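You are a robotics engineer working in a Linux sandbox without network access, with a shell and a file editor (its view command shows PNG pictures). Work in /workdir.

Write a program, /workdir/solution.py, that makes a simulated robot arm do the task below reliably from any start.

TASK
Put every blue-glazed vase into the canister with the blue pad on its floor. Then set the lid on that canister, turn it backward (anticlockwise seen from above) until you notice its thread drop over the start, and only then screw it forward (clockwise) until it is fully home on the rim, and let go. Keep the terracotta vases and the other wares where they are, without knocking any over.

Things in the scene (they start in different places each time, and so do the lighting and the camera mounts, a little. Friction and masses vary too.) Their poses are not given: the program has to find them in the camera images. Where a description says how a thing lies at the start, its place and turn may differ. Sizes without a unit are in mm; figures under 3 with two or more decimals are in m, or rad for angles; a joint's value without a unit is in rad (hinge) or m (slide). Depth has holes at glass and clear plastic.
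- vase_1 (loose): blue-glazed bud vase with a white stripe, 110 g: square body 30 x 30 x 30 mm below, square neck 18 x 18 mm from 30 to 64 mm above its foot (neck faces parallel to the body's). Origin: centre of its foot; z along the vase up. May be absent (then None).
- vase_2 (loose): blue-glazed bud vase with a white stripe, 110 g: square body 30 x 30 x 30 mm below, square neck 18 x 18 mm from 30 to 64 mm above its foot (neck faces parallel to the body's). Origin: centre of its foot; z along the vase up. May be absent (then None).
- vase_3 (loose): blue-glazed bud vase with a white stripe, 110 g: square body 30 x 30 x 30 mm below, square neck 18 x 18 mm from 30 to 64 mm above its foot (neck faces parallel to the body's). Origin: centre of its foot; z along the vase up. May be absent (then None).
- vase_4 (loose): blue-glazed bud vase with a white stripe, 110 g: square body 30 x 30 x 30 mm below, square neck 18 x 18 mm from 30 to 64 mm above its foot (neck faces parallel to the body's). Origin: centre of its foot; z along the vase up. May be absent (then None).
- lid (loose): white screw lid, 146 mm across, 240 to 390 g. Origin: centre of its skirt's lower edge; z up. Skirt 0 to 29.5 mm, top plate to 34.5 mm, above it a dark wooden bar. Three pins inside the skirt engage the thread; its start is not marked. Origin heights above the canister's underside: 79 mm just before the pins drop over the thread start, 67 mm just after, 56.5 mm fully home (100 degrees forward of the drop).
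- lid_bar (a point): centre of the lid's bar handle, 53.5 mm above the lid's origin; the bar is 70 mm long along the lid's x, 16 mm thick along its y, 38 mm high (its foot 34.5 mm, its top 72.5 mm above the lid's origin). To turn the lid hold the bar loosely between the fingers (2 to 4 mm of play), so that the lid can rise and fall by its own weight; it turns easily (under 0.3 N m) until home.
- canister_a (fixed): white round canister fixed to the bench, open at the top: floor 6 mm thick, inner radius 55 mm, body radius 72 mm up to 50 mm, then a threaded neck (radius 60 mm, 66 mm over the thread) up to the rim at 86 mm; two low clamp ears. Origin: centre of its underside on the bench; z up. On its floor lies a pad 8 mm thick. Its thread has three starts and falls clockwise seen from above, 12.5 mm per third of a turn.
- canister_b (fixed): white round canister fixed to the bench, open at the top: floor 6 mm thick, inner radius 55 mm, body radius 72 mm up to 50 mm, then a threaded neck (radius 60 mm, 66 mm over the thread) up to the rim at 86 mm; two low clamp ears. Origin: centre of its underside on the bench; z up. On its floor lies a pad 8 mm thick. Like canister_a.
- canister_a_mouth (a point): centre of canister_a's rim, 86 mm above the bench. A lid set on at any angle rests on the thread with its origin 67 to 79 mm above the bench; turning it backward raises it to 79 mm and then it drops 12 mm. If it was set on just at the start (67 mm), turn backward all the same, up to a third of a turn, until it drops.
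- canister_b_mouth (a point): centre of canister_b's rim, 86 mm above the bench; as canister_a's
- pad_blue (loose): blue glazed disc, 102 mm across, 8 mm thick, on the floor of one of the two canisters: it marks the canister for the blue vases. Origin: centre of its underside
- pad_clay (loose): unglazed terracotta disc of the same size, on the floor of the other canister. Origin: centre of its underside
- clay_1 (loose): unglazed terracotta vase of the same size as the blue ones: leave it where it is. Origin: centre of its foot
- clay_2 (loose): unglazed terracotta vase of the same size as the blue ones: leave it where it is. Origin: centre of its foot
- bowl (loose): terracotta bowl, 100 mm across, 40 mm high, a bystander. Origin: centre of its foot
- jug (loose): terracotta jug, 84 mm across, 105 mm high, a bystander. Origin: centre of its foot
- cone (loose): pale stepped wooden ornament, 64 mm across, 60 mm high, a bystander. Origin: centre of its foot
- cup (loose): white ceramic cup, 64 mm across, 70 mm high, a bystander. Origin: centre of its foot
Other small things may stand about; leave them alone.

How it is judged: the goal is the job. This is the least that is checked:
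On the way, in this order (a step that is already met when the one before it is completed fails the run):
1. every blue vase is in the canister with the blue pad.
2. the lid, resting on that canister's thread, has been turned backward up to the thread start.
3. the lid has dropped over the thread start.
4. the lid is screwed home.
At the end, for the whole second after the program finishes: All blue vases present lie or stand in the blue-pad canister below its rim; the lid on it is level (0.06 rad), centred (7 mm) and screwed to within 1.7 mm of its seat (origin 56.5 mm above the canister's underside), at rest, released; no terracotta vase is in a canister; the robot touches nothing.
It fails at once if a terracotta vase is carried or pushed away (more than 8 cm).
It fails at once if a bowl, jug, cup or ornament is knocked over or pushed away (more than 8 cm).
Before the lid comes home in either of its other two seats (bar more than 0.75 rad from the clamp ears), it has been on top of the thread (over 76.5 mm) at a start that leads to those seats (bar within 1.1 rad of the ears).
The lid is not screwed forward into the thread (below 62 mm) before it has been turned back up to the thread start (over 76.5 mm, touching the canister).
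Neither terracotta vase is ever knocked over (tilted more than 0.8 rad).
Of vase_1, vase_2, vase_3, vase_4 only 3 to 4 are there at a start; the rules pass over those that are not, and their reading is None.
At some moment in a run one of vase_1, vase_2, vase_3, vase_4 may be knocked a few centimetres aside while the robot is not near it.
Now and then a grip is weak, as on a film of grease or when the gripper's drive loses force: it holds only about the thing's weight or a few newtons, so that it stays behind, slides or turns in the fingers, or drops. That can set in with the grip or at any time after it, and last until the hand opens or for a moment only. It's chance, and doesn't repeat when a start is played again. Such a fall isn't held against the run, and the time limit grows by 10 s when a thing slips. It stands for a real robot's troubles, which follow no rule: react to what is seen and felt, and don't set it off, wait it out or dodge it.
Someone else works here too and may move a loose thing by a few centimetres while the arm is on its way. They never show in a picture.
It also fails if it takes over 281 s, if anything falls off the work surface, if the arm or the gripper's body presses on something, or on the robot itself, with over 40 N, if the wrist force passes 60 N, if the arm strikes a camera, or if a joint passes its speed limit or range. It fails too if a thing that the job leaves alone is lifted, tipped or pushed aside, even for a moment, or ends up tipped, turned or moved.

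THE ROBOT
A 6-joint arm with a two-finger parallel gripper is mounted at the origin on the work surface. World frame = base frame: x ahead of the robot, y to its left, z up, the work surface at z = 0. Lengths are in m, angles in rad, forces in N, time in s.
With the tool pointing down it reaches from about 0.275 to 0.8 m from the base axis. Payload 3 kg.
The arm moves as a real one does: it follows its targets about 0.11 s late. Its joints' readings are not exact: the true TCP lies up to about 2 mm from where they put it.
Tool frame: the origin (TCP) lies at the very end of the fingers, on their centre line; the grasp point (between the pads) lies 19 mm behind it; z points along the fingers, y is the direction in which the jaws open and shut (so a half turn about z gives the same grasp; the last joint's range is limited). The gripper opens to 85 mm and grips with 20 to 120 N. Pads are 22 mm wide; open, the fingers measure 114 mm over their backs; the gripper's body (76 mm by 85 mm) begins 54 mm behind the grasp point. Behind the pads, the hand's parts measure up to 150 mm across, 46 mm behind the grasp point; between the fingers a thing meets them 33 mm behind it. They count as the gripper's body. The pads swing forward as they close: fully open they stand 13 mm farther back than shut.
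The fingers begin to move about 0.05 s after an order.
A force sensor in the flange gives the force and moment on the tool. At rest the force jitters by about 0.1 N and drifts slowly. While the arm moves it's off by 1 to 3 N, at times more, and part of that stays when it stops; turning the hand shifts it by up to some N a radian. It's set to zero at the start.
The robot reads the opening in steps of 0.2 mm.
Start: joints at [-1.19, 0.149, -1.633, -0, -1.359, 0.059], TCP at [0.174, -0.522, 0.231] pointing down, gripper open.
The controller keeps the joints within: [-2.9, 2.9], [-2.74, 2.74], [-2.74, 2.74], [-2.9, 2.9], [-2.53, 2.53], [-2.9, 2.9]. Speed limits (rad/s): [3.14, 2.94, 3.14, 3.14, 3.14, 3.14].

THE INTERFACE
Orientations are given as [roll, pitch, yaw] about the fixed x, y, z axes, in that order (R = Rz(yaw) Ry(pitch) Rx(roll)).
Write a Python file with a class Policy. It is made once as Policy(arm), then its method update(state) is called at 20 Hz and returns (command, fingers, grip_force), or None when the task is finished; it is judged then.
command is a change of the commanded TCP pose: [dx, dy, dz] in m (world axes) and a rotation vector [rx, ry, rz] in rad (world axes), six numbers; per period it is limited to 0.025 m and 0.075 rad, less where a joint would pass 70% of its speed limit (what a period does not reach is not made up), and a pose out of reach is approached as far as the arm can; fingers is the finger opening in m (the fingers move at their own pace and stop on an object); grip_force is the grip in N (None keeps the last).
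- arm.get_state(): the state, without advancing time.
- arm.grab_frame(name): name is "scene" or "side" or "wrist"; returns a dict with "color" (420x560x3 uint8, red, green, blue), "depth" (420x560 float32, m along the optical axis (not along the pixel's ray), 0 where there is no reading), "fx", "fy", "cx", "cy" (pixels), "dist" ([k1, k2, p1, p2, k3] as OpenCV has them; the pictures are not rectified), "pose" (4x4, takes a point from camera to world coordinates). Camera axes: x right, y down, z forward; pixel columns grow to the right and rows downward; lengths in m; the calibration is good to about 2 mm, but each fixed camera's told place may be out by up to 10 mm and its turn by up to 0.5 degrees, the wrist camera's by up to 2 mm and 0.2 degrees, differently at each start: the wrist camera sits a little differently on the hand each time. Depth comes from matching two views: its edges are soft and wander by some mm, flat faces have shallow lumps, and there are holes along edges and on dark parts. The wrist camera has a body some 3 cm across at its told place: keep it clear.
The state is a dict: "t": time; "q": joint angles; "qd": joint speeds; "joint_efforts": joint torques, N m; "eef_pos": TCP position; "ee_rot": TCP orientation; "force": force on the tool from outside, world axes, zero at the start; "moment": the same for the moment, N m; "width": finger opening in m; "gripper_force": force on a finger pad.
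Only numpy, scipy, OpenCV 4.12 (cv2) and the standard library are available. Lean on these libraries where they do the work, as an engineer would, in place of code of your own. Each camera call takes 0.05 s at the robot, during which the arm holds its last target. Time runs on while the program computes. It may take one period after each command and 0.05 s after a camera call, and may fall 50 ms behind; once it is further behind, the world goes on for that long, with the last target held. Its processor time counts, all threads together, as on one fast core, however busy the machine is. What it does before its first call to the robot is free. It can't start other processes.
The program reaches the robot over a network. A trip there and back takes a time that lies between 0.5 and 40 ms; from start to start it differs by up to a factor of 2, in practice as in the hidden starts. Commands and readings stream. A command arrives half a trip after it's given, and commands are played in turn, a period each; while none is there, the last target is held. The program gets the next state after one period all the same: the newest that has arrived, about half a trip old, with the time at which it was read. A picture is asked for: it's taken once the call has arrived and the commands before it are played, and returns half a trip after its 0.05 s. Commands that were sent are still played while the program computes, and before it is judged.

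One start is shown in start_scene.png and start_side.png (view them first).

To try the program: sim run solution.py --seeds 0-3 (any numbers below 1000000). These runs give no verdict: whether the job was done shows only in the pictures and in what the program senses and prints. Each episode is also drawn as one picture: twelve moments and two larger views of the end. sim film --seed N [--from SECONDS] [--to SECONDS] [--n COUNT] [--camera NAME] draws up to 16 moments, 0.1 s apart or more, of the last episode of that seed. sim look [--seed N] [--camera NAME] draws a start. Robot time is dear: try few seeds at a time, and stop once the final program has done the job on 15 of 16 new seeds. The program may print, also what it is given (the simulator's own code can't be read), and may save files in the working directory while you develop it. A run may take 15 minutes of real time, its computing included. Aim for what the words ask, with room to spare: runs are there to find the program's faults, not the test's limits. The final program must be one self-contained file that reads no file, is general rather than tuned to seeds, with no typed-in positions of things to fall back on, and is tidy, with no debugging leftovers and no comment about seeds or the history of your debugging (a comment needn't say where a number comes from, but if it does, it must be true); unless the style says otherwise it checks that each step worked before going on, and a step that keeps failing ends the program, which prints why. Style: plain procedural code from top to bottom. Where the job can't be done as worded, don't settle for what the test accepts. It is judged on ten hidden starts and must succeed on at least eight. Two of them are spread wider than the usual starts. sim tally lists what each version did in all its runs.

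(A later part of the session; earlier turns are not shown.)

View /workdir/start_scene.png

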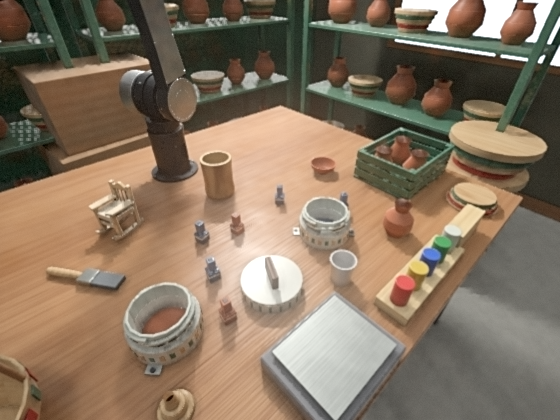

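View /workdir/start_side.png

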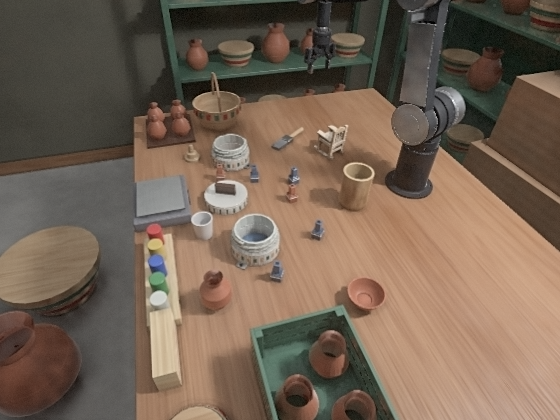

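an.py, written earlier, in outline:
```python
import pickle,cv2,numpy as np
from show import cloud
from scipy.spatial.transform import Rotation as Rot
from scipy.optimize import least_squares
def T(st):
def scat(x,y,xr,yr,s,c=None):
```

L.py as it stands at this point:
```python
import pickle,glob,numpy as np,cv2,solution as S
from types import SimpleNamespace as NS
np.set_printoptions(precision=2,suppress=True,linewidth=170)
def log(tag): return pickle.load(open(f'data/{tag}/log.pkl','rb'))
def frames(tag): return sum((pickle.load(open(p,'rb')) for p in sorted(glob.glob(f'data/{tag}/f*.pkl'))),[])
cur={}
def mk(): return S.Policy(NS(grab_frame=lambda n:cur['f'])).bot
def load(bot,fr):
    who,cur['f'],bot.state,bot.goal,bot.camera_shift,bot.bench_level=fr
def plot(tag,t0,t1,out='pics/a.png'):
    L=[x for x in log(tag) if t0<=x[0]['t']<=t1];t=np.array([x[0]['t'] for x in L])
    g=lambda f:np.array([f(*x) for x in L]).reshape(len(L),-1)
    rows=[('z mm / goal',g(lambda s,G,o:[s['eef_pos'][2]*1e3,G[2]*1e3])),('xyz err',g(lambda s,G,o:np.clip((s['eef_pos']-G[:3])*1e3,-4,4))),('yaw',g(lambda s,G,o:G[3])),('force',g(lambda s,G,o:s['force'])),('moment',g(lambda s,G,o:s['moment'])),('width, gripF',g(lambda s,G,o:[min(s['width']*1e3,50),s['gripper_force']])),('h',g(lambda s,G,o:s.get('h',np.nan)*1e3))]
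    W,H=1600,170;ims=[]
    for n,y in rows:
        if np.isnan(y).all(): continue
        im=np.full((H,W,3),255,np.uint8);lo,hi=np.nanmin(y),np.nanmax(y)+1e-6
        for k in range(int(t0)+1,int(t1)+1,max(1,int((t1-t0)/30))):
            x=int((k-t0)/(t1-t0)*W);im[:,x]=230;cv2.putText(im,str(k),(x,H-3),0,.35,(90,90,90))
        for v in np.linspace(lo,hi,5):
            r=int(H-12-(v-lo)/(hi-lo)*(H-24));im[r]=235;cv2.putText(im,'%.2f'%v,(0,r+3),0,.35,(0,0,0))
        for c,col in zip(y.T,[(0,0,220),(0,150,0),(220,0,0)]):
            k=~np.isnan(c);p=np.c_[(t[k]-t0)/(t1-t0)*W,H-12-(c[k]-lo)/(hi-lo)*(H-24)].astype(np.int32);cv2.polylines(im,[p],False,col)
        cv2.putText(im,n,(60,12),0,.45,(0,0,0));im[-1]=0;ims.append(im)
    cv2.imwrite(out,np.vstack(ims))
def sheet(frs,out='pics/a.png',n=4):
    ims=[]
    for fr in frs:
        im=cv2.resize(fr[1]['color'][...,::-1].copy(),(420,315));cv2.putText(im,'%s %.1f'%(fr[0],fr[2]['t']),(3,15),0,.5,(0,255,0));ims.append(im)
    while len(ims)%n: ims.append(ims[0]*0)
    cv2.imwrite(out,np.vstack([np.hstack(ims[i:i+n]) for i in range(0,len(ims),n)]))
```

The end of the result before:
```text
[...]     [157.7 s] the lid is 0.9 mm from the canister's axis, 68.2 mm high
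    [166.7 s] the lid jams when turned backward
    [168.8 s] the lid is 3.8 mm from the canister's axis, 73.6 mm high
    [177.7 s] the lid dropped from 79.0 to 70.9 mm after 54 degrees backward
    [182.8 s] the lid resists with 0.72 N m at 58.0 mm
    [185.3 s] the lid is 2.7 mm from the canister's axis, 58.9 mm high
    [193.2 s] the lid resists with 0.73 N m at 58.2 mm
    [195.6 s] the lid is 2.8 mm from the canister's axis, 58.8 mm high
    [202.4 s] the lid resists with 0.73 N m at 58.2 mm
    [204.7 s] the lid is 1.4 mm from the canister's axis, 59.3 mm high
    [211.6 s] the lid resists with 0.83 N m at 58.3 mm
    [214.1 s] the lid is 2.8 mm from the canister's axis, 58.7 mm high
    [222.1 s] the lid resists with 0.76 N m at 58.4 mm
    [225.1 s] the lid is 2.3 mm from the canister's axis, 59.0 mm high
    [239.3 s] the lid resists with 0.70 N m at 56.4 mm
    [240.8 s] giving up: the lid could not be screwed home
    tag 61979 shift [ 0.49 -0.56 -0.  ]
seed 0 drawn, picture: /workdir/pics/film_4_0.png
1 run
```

```bash
cd /workdir; python3 -c "
from L import *
plot('61979',152,186);plot('61979',20,43,'pics/b.png')
F=frames('61979');sheet([f for f in F if 20<f[2]['t']<75][:20],'pics/c.png')"
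```

View /workdir/pics/a.png

View /workdir/pics/b.png

View /workdir/pics/c.png

```text
Traceback (most recent call last):
  File "<string>", line 3, in <module>
    plot('61979',152,186);plot('61979',20,43,'pics/b.png')
    ~~~~^^^^^^^^^^^^^^^^^
  File "/workdir/L.py", line 19, in plot
    x=int((k-t0)/(t1-t0)*W);im[:,x]=230;cv2.putText(im,str(k),(x,H-3),0,.35,(90,90,90))
                            ~~^^^^^
IndexError: index 1600 is out of bounds for axis 1 with size 1600
```

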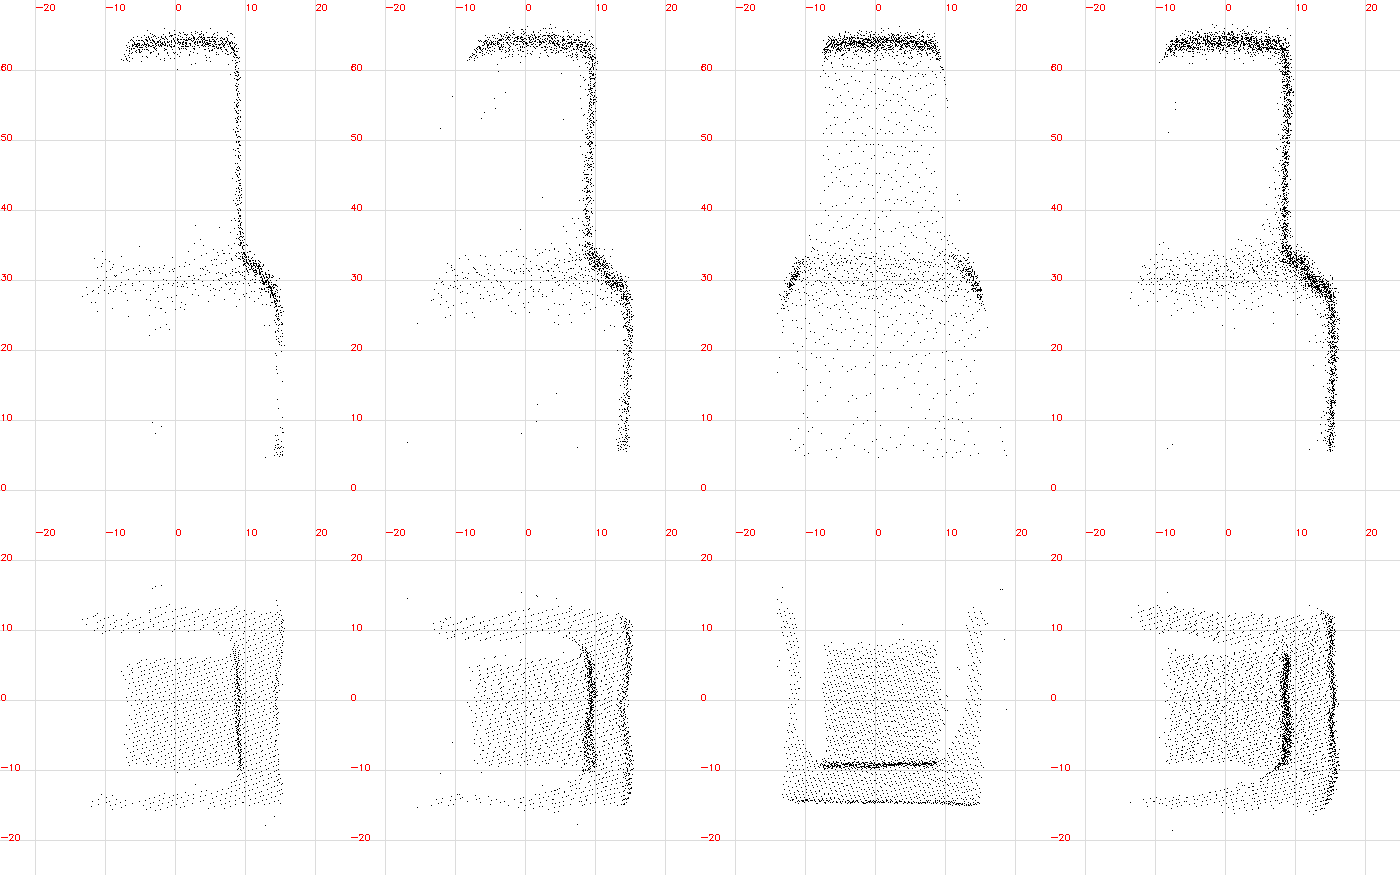

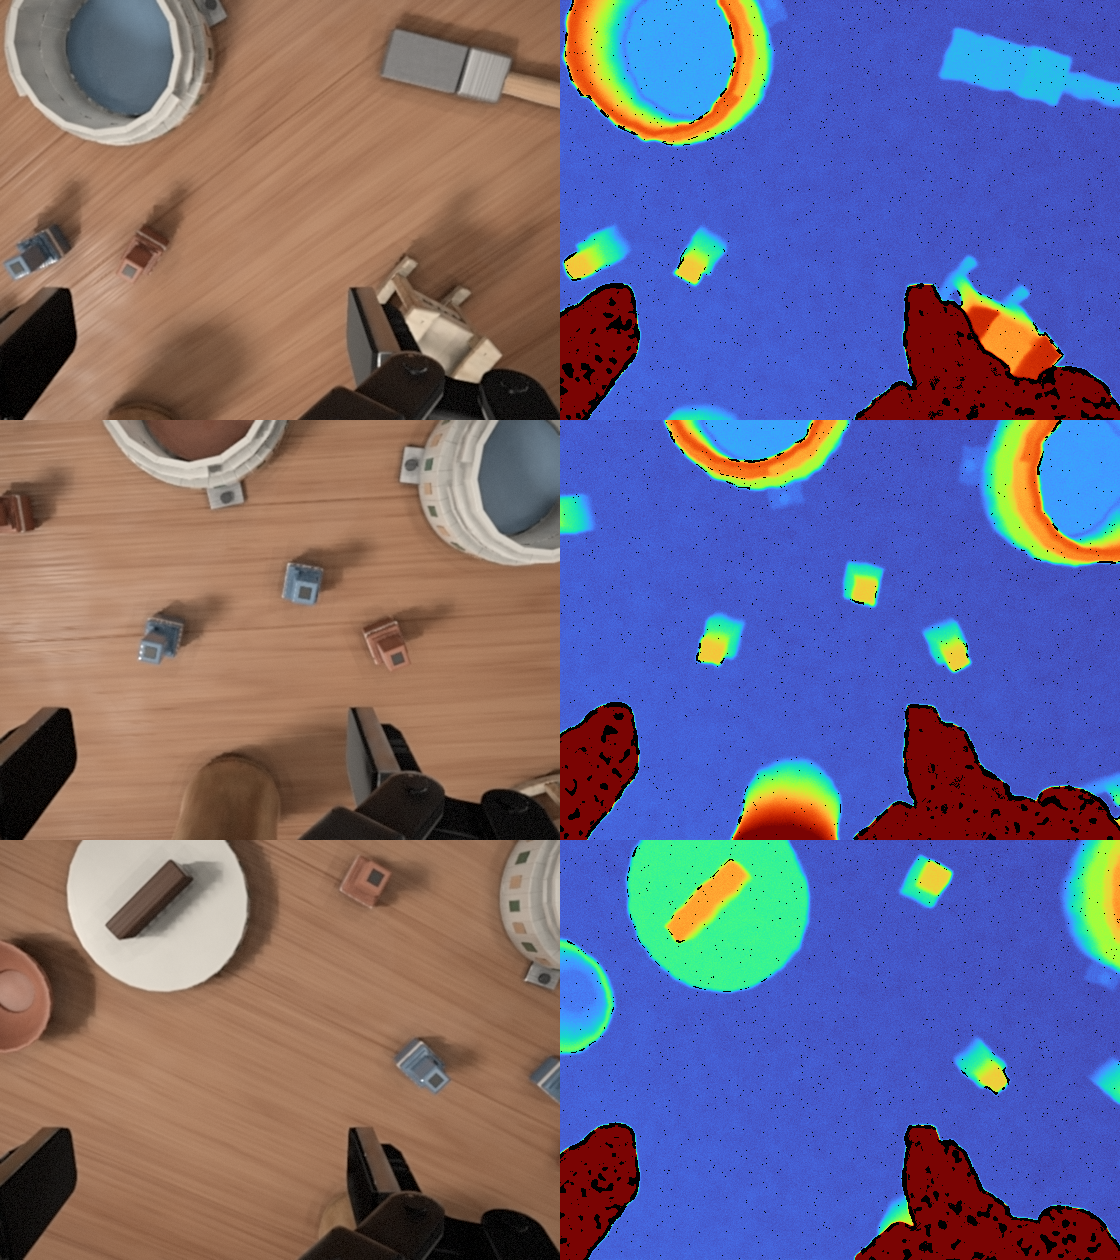

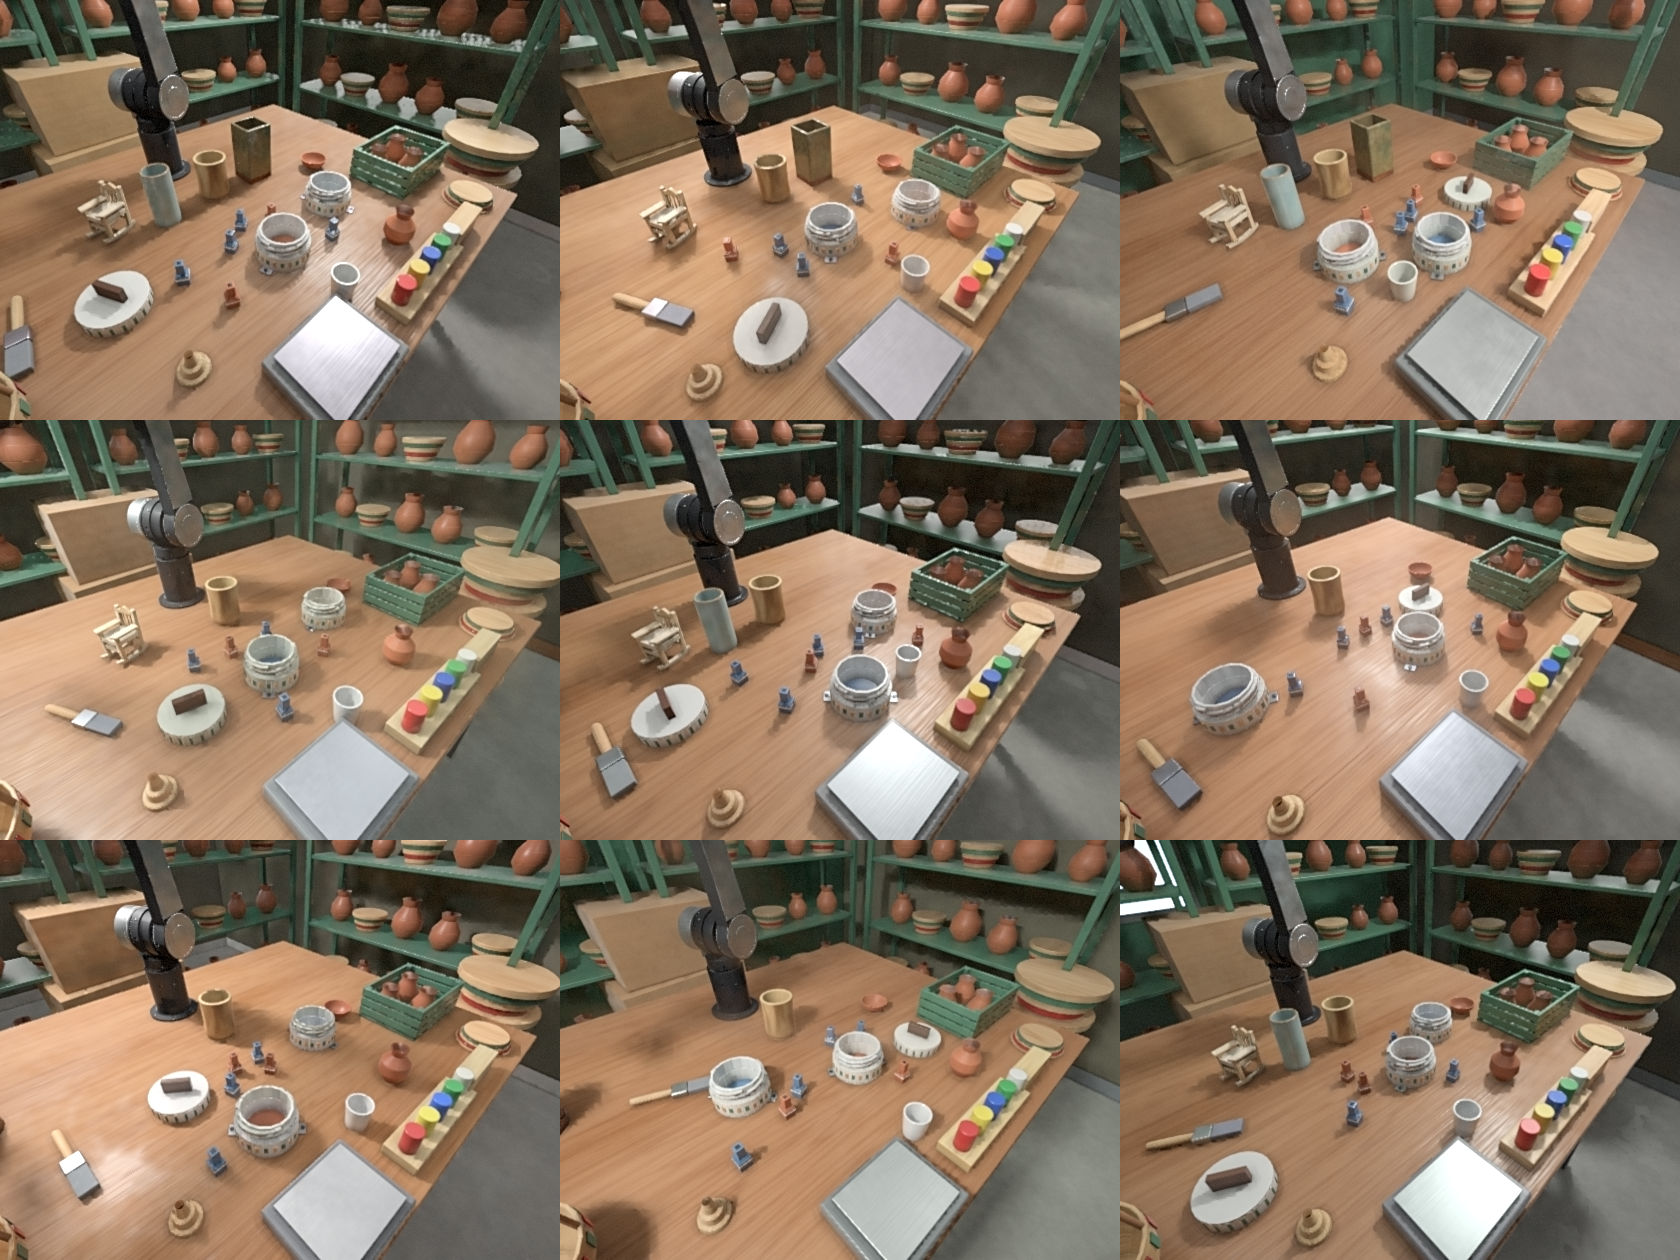

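```bash
cd /workdir; sed -i 's/range(int(t0)+1,int(t1)+1,/range(int(t0)+1,int(t1),/' L.py; python3 -c "
from L import *
plot('61979',152,186);plot('61979',20,43,'pics/b.png')
F=frames('61979');sheet([f for f in F if 20<f[2]['t']<75][:16],'pics/c.png')"
```

View /workdir/pics/a.png

View /workdir/pics/b.png

View /workdir/pics/c.png

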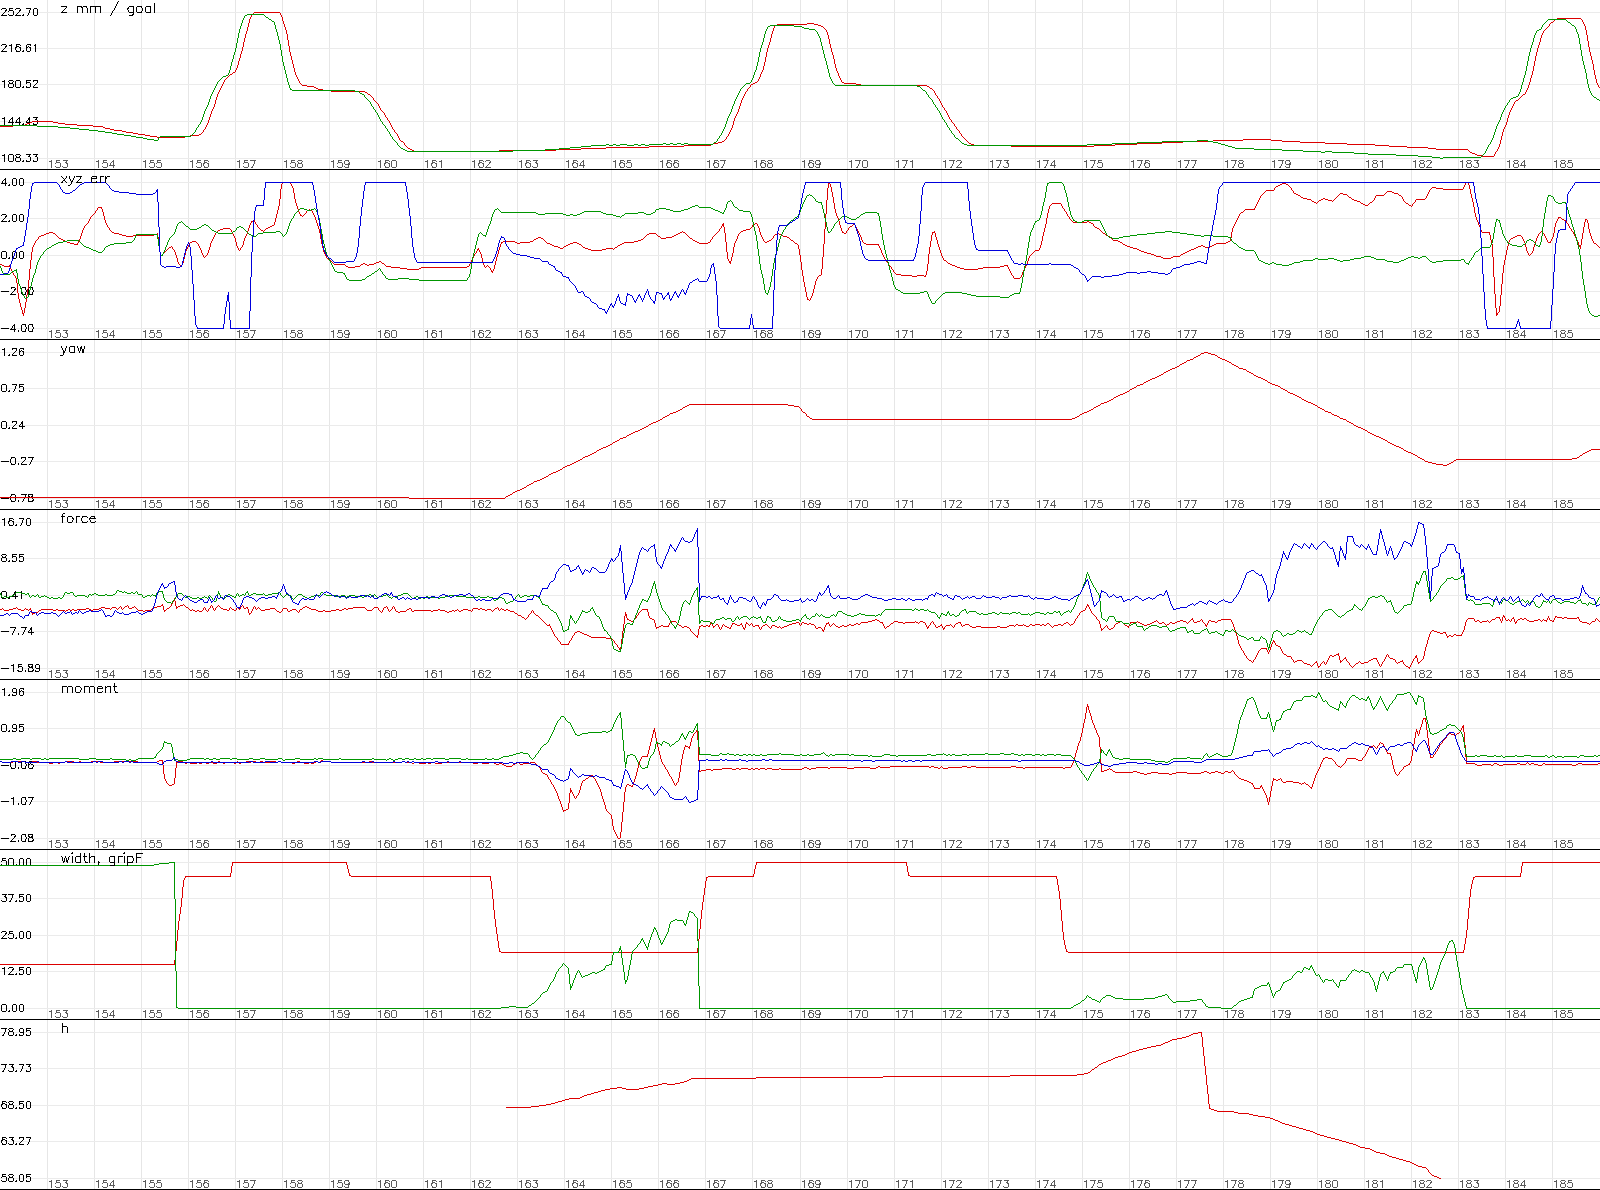

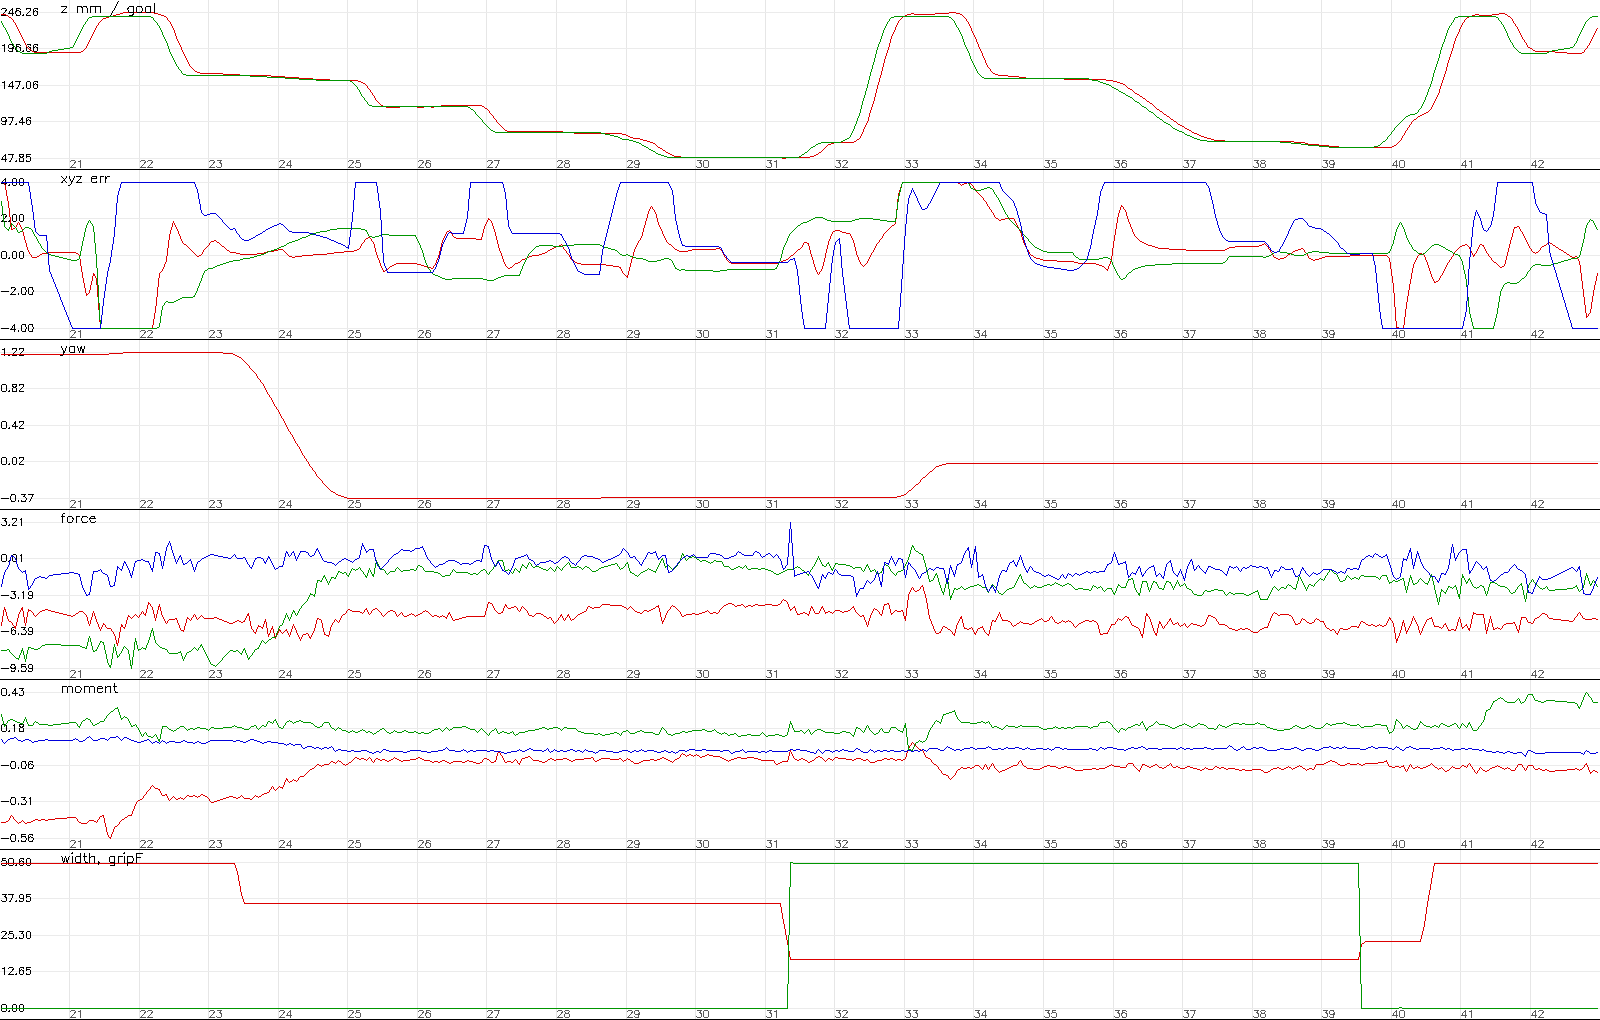

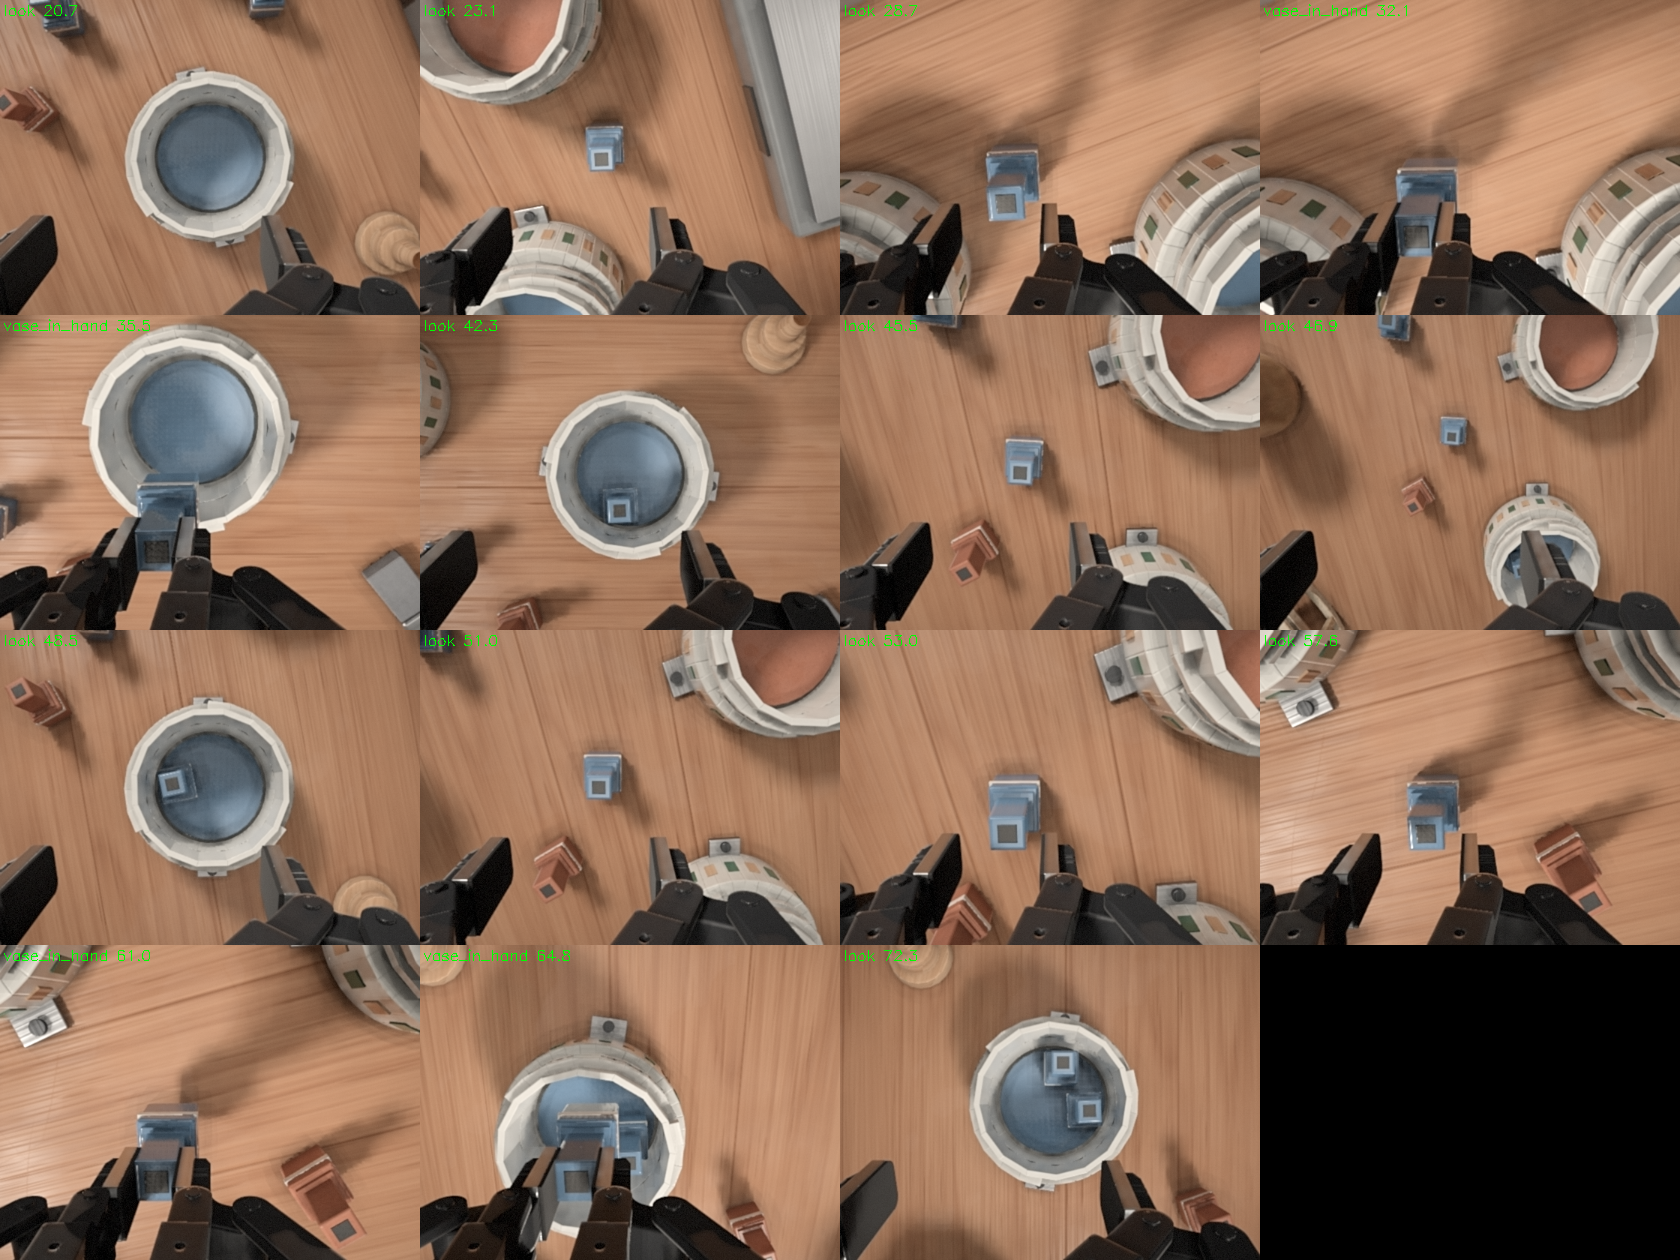

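```bash
cd /workdir; python3 -c "
from L import *
for s,g,o in log('61979'):
    if 176.8<s['t']<179.6 or 182.5<s['t']<183.6: print('%.2f'%s['t'],s['eef_pos']*1e3,g[:3]*1e3,np.array([s['ee_rot'][2],g[3]]),s['force'],s['joint_efforts'][:3],'%.1f'%(s.get('h',0)*1e3))
F=frames('61979');bot=mk()
from an import scat
for f in F:
    if f[0]=='look' and f[2]['t']<46: load(bot,f);S.look(bot)
P=bot.points*1e3
c=cv2.applyColorMap(np.clip(P[:,2]*1.2,0,255).astype(np.uint8)[:,None],cv2.COLORMAP_TURBO)[:,0];od=np.argsort(P[:,2])
a=scat(-P[od,1],P[od,0],(-600,600),(100,900),1.3,c[od]);k=(P[:,0]>350)&(P[:,0]<720)
b=scat(-P[k,1],P[k,2],(-600,600),(0,300),1.3)
cv2.imwrite('pics/a.png',np.vstack([a,b]))
"
```

View /workdir/pics/a.png

```text
176.88 [ 555.45 -219.27  123.62] [ 555.67 -220.54  124.55] [0.95 1.01] [-5.79 -7.78 -1.17] [-10.44 -53.6   30.85] 0.0
176.93 [ 555.59 -219.32  123.86] [ 555.67 -220.54  124.62] [0.97 1.03] [-5.96 -7.48 -2.82] [-10.45 -54.39  30.44] 77.8
177.03 [ 555.59 -219.32  124.02] [ 555.67 -220.54  124.69] [1.   1.06] [-5.59 -7.11 -2.67] [-10.35 -55.17  31.34] 0.0
177.08 [ 555.66 -219.34  124.13] [ 555.67 -220.54  124.76] [1.02 1.08] [-5.23 -6.94 -2.47] [-10.34 -55.37  30.92] 78.1
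177.19 [ 555.78 -219.38  124.31] [ 555.67 -220.54  124.84] [1.05 1.11] [-5.54 -6.92 -2.4 ] [-10.22 -56.26  31.15] 0.0
177.24 [ 555.86 -219.41  124.43] [ 555.67 -220.54  124.93] [1.07 1.13] [-6.   -8.03 -2.08] [-10.19 -56.6   30.86] 78.4
177.34 [ 555.96 -219.44  124.59] [ 555.67 -220.54  125.03] [1.1  1.16] [-4.92 -7.43 -1.57] [-10.08 -57.56  31.01] 0.0
177.39 [ 556.02 -219.46  124.69] [ 555.67 -220.54  125.12] [1.12 1.18] [-5.79 -8.28 -2.04] [-10.08 -57.87  30.7 ] 78.7
177.49 [ 556.11 -219.49  124.86] [ 555.67 -220.54  125.24] [1.15 1.21] [-5.55 -8.17 -1.09] [ -9.98 -58.93  30.59] 0.0
177.54 [ 556.17 -219.51  124.95] [ 555.67 -220.54  125.36] [1.17 1.23] [-5.09 -7.73 -1.04] [ -9.96 -59.28  30.37] 79.0
177.64 [ 556.08 -219.47  124.97] [ 555.67 -220.54  125.46] [1.2  1.26] [-6.6  -7.14 -1.78] [ -9.87 -60.58  31.3 ] 0.0
177.69 [ 556.07 -219.47  125.13] [ 555.67 -220.54  124.49] [1.22 1.23] [-5.27 -8.29 -0.78] [ -9.87 -56.67  31.56] 67.9
177.85 [ 556.28 -219.54  126.11] [ 555.67 -220.54  123.49] [1.25 1.21] [-5.81 -7.83 -1.74] [ -9.59 -52.38  30.56] 0.0
177.90 [ 556.29 -219.55  126.11] [ 555.67 -220.54  122.5 ] [1.25 1.18] [-5.23 -8.11 -1.27] [ -9.47 -47.92  29.15] 67.5
178.00 [ 556.3  -219.55  126.11] [ 555.67 -220.54  121.53] [1.22 1.16] [-5.14 -8.68 -0.62] [ -9.19 -40.48  26.56] 0.0
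178.05 [ 556.3  -219.55  126.12] [ 555.67 -220.54  120.55] [1.2  1.13] [-5.16 -7.62 -1.1 ] [ -9.17 -35.93  24.75] 67.5
178.15 [ 556.44 -219.6   126.11] [ 555.67 -220.54  119.57] [1.17 1.11] [-5.17 -7.67 -1.21] [ -9.04 -27.81  21.39] 0.0
178.20 [ 557.04 -219.8   126.11] [ 555.67 -220.54  118.59] [1.15 1.08] [-5.65 -7.26 -0.96] [ -9.03 -23.66  19.67] 67.5
178.30 [ 557.61 -220.03  126.1 ] [ 555.67 -220.54  117.66] [1.12 1.06] [-9.17 -8.19  0.62] [ -8.91 -14.5   15.88] 0.0
178.35 [ 557.86 -220.14  126.11] [ 555.67 -220.54  117.55] [1.1  1.03] [-10.86  -8.58   1.09] [ -8.89 -10.42  14.21] 67.3
178.46 [ 558.17 -220.28  126.13] [ 555.67 -220.54  117.54] [1.07 1.01] [-13.03  -9.04   4.62] [-8.89 -7.3  12.59] 0.0
178.51 [ 558.18 -220.29  126.14] [ 555.67 -220.54  117.56] [1.05 0.98] [-13.85  -9.61   5.51] [-8.88 -7.1  12.33] 67.2
178.61 [ 558.17 -220.32  126.15] [ 555.67 -220.54  117.58] [1.02 0.96] [-14.72  -9.05   5.78] [-8.89 -7.19 12.17] 0.0
178.66 [ 558.18 -220.37  126.17] [ 555.67 -220.54  116.8 ] [1.   0.93] [-14.    -9.75   5.73] [-8.87 -7.39 12.12] 67.0
178.76 [ 558.73 -220.85  126.23] [ 555.67 -220.54  116.8 ] [0.97 0.91] [-11.9   -9.79   4.75] [-8.85 -5.96 11.55] 0.0
178.81 [ 558.94 -220.9   126.23] [ 555.67 -220.54  116.8 ] [0.95 0.88] [-11.54  -8.93   5.01] [-8.84 -4.28 10.85] 66.8
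178.91 [ 559.22 -221.03  126.2 ] [ 555.67 -220.54  116.73] [0.92 0.86] [-11.53  -9.84   2.4 ] [-8.84 -3.98 10.49] 0.0
178.96 [ 559.21 -221.06  126.14] [ 555.67 -220.54  116.54] [0.9  0.83] [-12.57 -11.82  -1.13] [-8.82 -3.91 10.37] 66.7
179.07 [ 559.2  -220.94  125.7 ] [ 555.67 -220.54  116.43] [0.87 0.81] [-9.7  -7.95  1.01] [-8.75 -7.02  8.95] 0.0
179.12 [ 559.41 -221.04  125.5 ] [ 555.67 -220.54  116.42] [0.85 0.78] [-10.85  -7.57   4.82] [-8.7  -6.93  8.11] 66.2
179.22 [ 559.51 -221.07  125.25] [ 555.67 -220.54  116.49] [0.82 0.76] [-11.33  -7.9    7.15] [-8.52 -2.77  4.66] 0.0
179.27 [ 559.57 -221.12  125.03] [ 555.67 -220.54  115.84] [0.8  0.73] [-12.61  -8.75  10.1 ] [-8.5  -4.5   4.63] 65.9
179.37 [ 559.51 -221.09  124.84] [ 555.67 -220.54  115.94] [0.77 0.71] [-13.4   -8.18   8.34] [-8.5  -3.17  4.19] 0.0
179.42 [ 559.38 -221.05  124.66] [ 555.67 -220.54  116.09] [0.75 0.68] [-13.31  -8.37  10.3 ] [-8.49 -3.    5.45] 65.6
179.52 [ 559.04 -220.96  124.31] [ 555.67 -220.54  115.44] [0.72 0.66] [-14.61  -8.23  11.97] [-8.46 -2.82  6.02] 0.0
179.57 [ 558.98 -220.94  124.26] [ 555.67 -220.54  115.59] [0.7  0.63] [-14.17  -7.63  11.41] [-8.44 -1.89  5.88] 65.2
182.56 [ 559.32 -220.89  117.14] [ 555.67 -220.54  108.9 ] [-0.28 -0.31] [-7.93  1.24  6.89] [-7.34 -4.24  6.32] 0.0
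182.61 [ 559.3  -220.87  117.06] [ 555.67 -220.54  108.33] [-0.29 -0.32] [-8.18  2.35  9.41] [-7.35 -4.04  5.86] 58.0
182.71 [ 559.28 -220.85  116.98] [ 555.67 -220.54  108.59] [-0.3  -0.32] [-7.88  3.44 10.33] [-7.33 -2.8   5.42] 0.0
182.76 [ 559.27 -220.84  116.94] [ 555.67 -220.54  108.59] [-0.31 -0.32] [-9.12  4.01 11.67] [-7.32 -2.83  5.13] 0.0
182.81 [ 559.26 -220.83  116.92] [ 555.67 -220.54  108.59] [-0.31 -0.3 ] [-8.73  4.17 11.74] [-7.31 -2.7   5.18] 0.0
182.86 [ 559.26 -220.83  116.92] [ 555.67 -220.54  108.59] [-0.31 -0.28] [-8.79  4.2  11.68] [-7.32 -2.79  5.2 ] 0.0
182.91 [ 559.26 -220.83  116.92] [ 555.67 -220.54  108.59] [-0.31 -0.26] [-8.44  3.95 11.38] [-7.36 -2.81  5.19] 0.0
182.96 [ 559.26 -220.83  116.9 ] [ 555.67 -220.54  108.59] [-0.3  -0.25] [-8.62  3.92  9.99] [-7.38 -2.8   5.21] 0.0
183.01 [ 559.26 -220.82  116.89] [ 555.67 -220.54  108.59] [-0.29 -0.24] [-8.61  4.14  9.68] [-7.4  -2.8   5.23] 0.0
183.06 [ 559.24 -220.8   116.85] [ 555.67 -220.54  108.59] [-0.27 -0.24] [-8.62  4.51  5.3 ] [-7.42 -2.8   5.23] 0.0
183.11 [ 559.31 -220.81  116.72] [ 555.67 -220.54  108.59] [-0.26 -0.24] [-7.78  4.84  6.6 ] [-7.42 -2.79  7.23] 0.0
183.16 [ 559.73 -221.03  116.29] [ 555.67 -220.54  108.59] [-0.25 -0.24] [-5.29 -0.66 -0.54] [-7.16 -3.75  6.8 ] 0.0
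183.21 [ 559.81 -221.08  115.34] [ 555.67 -220.54  108.59] [-0.25 -0.24] [-4.93 -0.72  0.6 ] [-6.78 -5.71  6.82] 0.0
183.26 [ 559.16 -220.87  114.08] [ 555.67 -220.54  108.59] [-0.25 -0.24] [-4.9  -0.62  0.04] [-6.41 -7.58  7.53] 0.0
183.31 [ 558.41 -220.63  112.82] [ 555.67 -220.54  108.59] [-0.25 -0.24] [-4.73 -1.15  0.12] [-6.03 -8.76  8.07] 0.0
183.36 [ 557.81 -220.42  111.81] [ 555.67 -220.54  108.59] [-0.25 -0.24] [-5.42 -1.7  -0.52] [-5.64 -9.23  8.22] 0.0
183.41 [ 557.38 -220.28  111.08] [ 555.67 -220.54  108.59] [-0.25 -0.24] [-5.27 -1.8  -0.52] [-5.28 -9.23  8.12] 0.0
183.46 [ 557.09 -220.18  110.59] [ 555.67 -220.54  109.16] [-0.25 -0.24] [-5.76 -1.77 -0.82] [-4.9  -8.96  7.95] 0.0
183.51 [ 556.91 -220.12  110.29] [ 555.67 -220.54  110.87] [-0.25 -0.24] [-5.57 -1.51 -0.37] [-4.52 -9.53  8.06] 0.0
183.56 [ 556.88 -220.11  110.24] [ 555.67 -220.54  113.64] [-0.25 -0.24] [-5.43 -1.46 -0.06] [ -4.13 -13.13   8.96] 0.0
```

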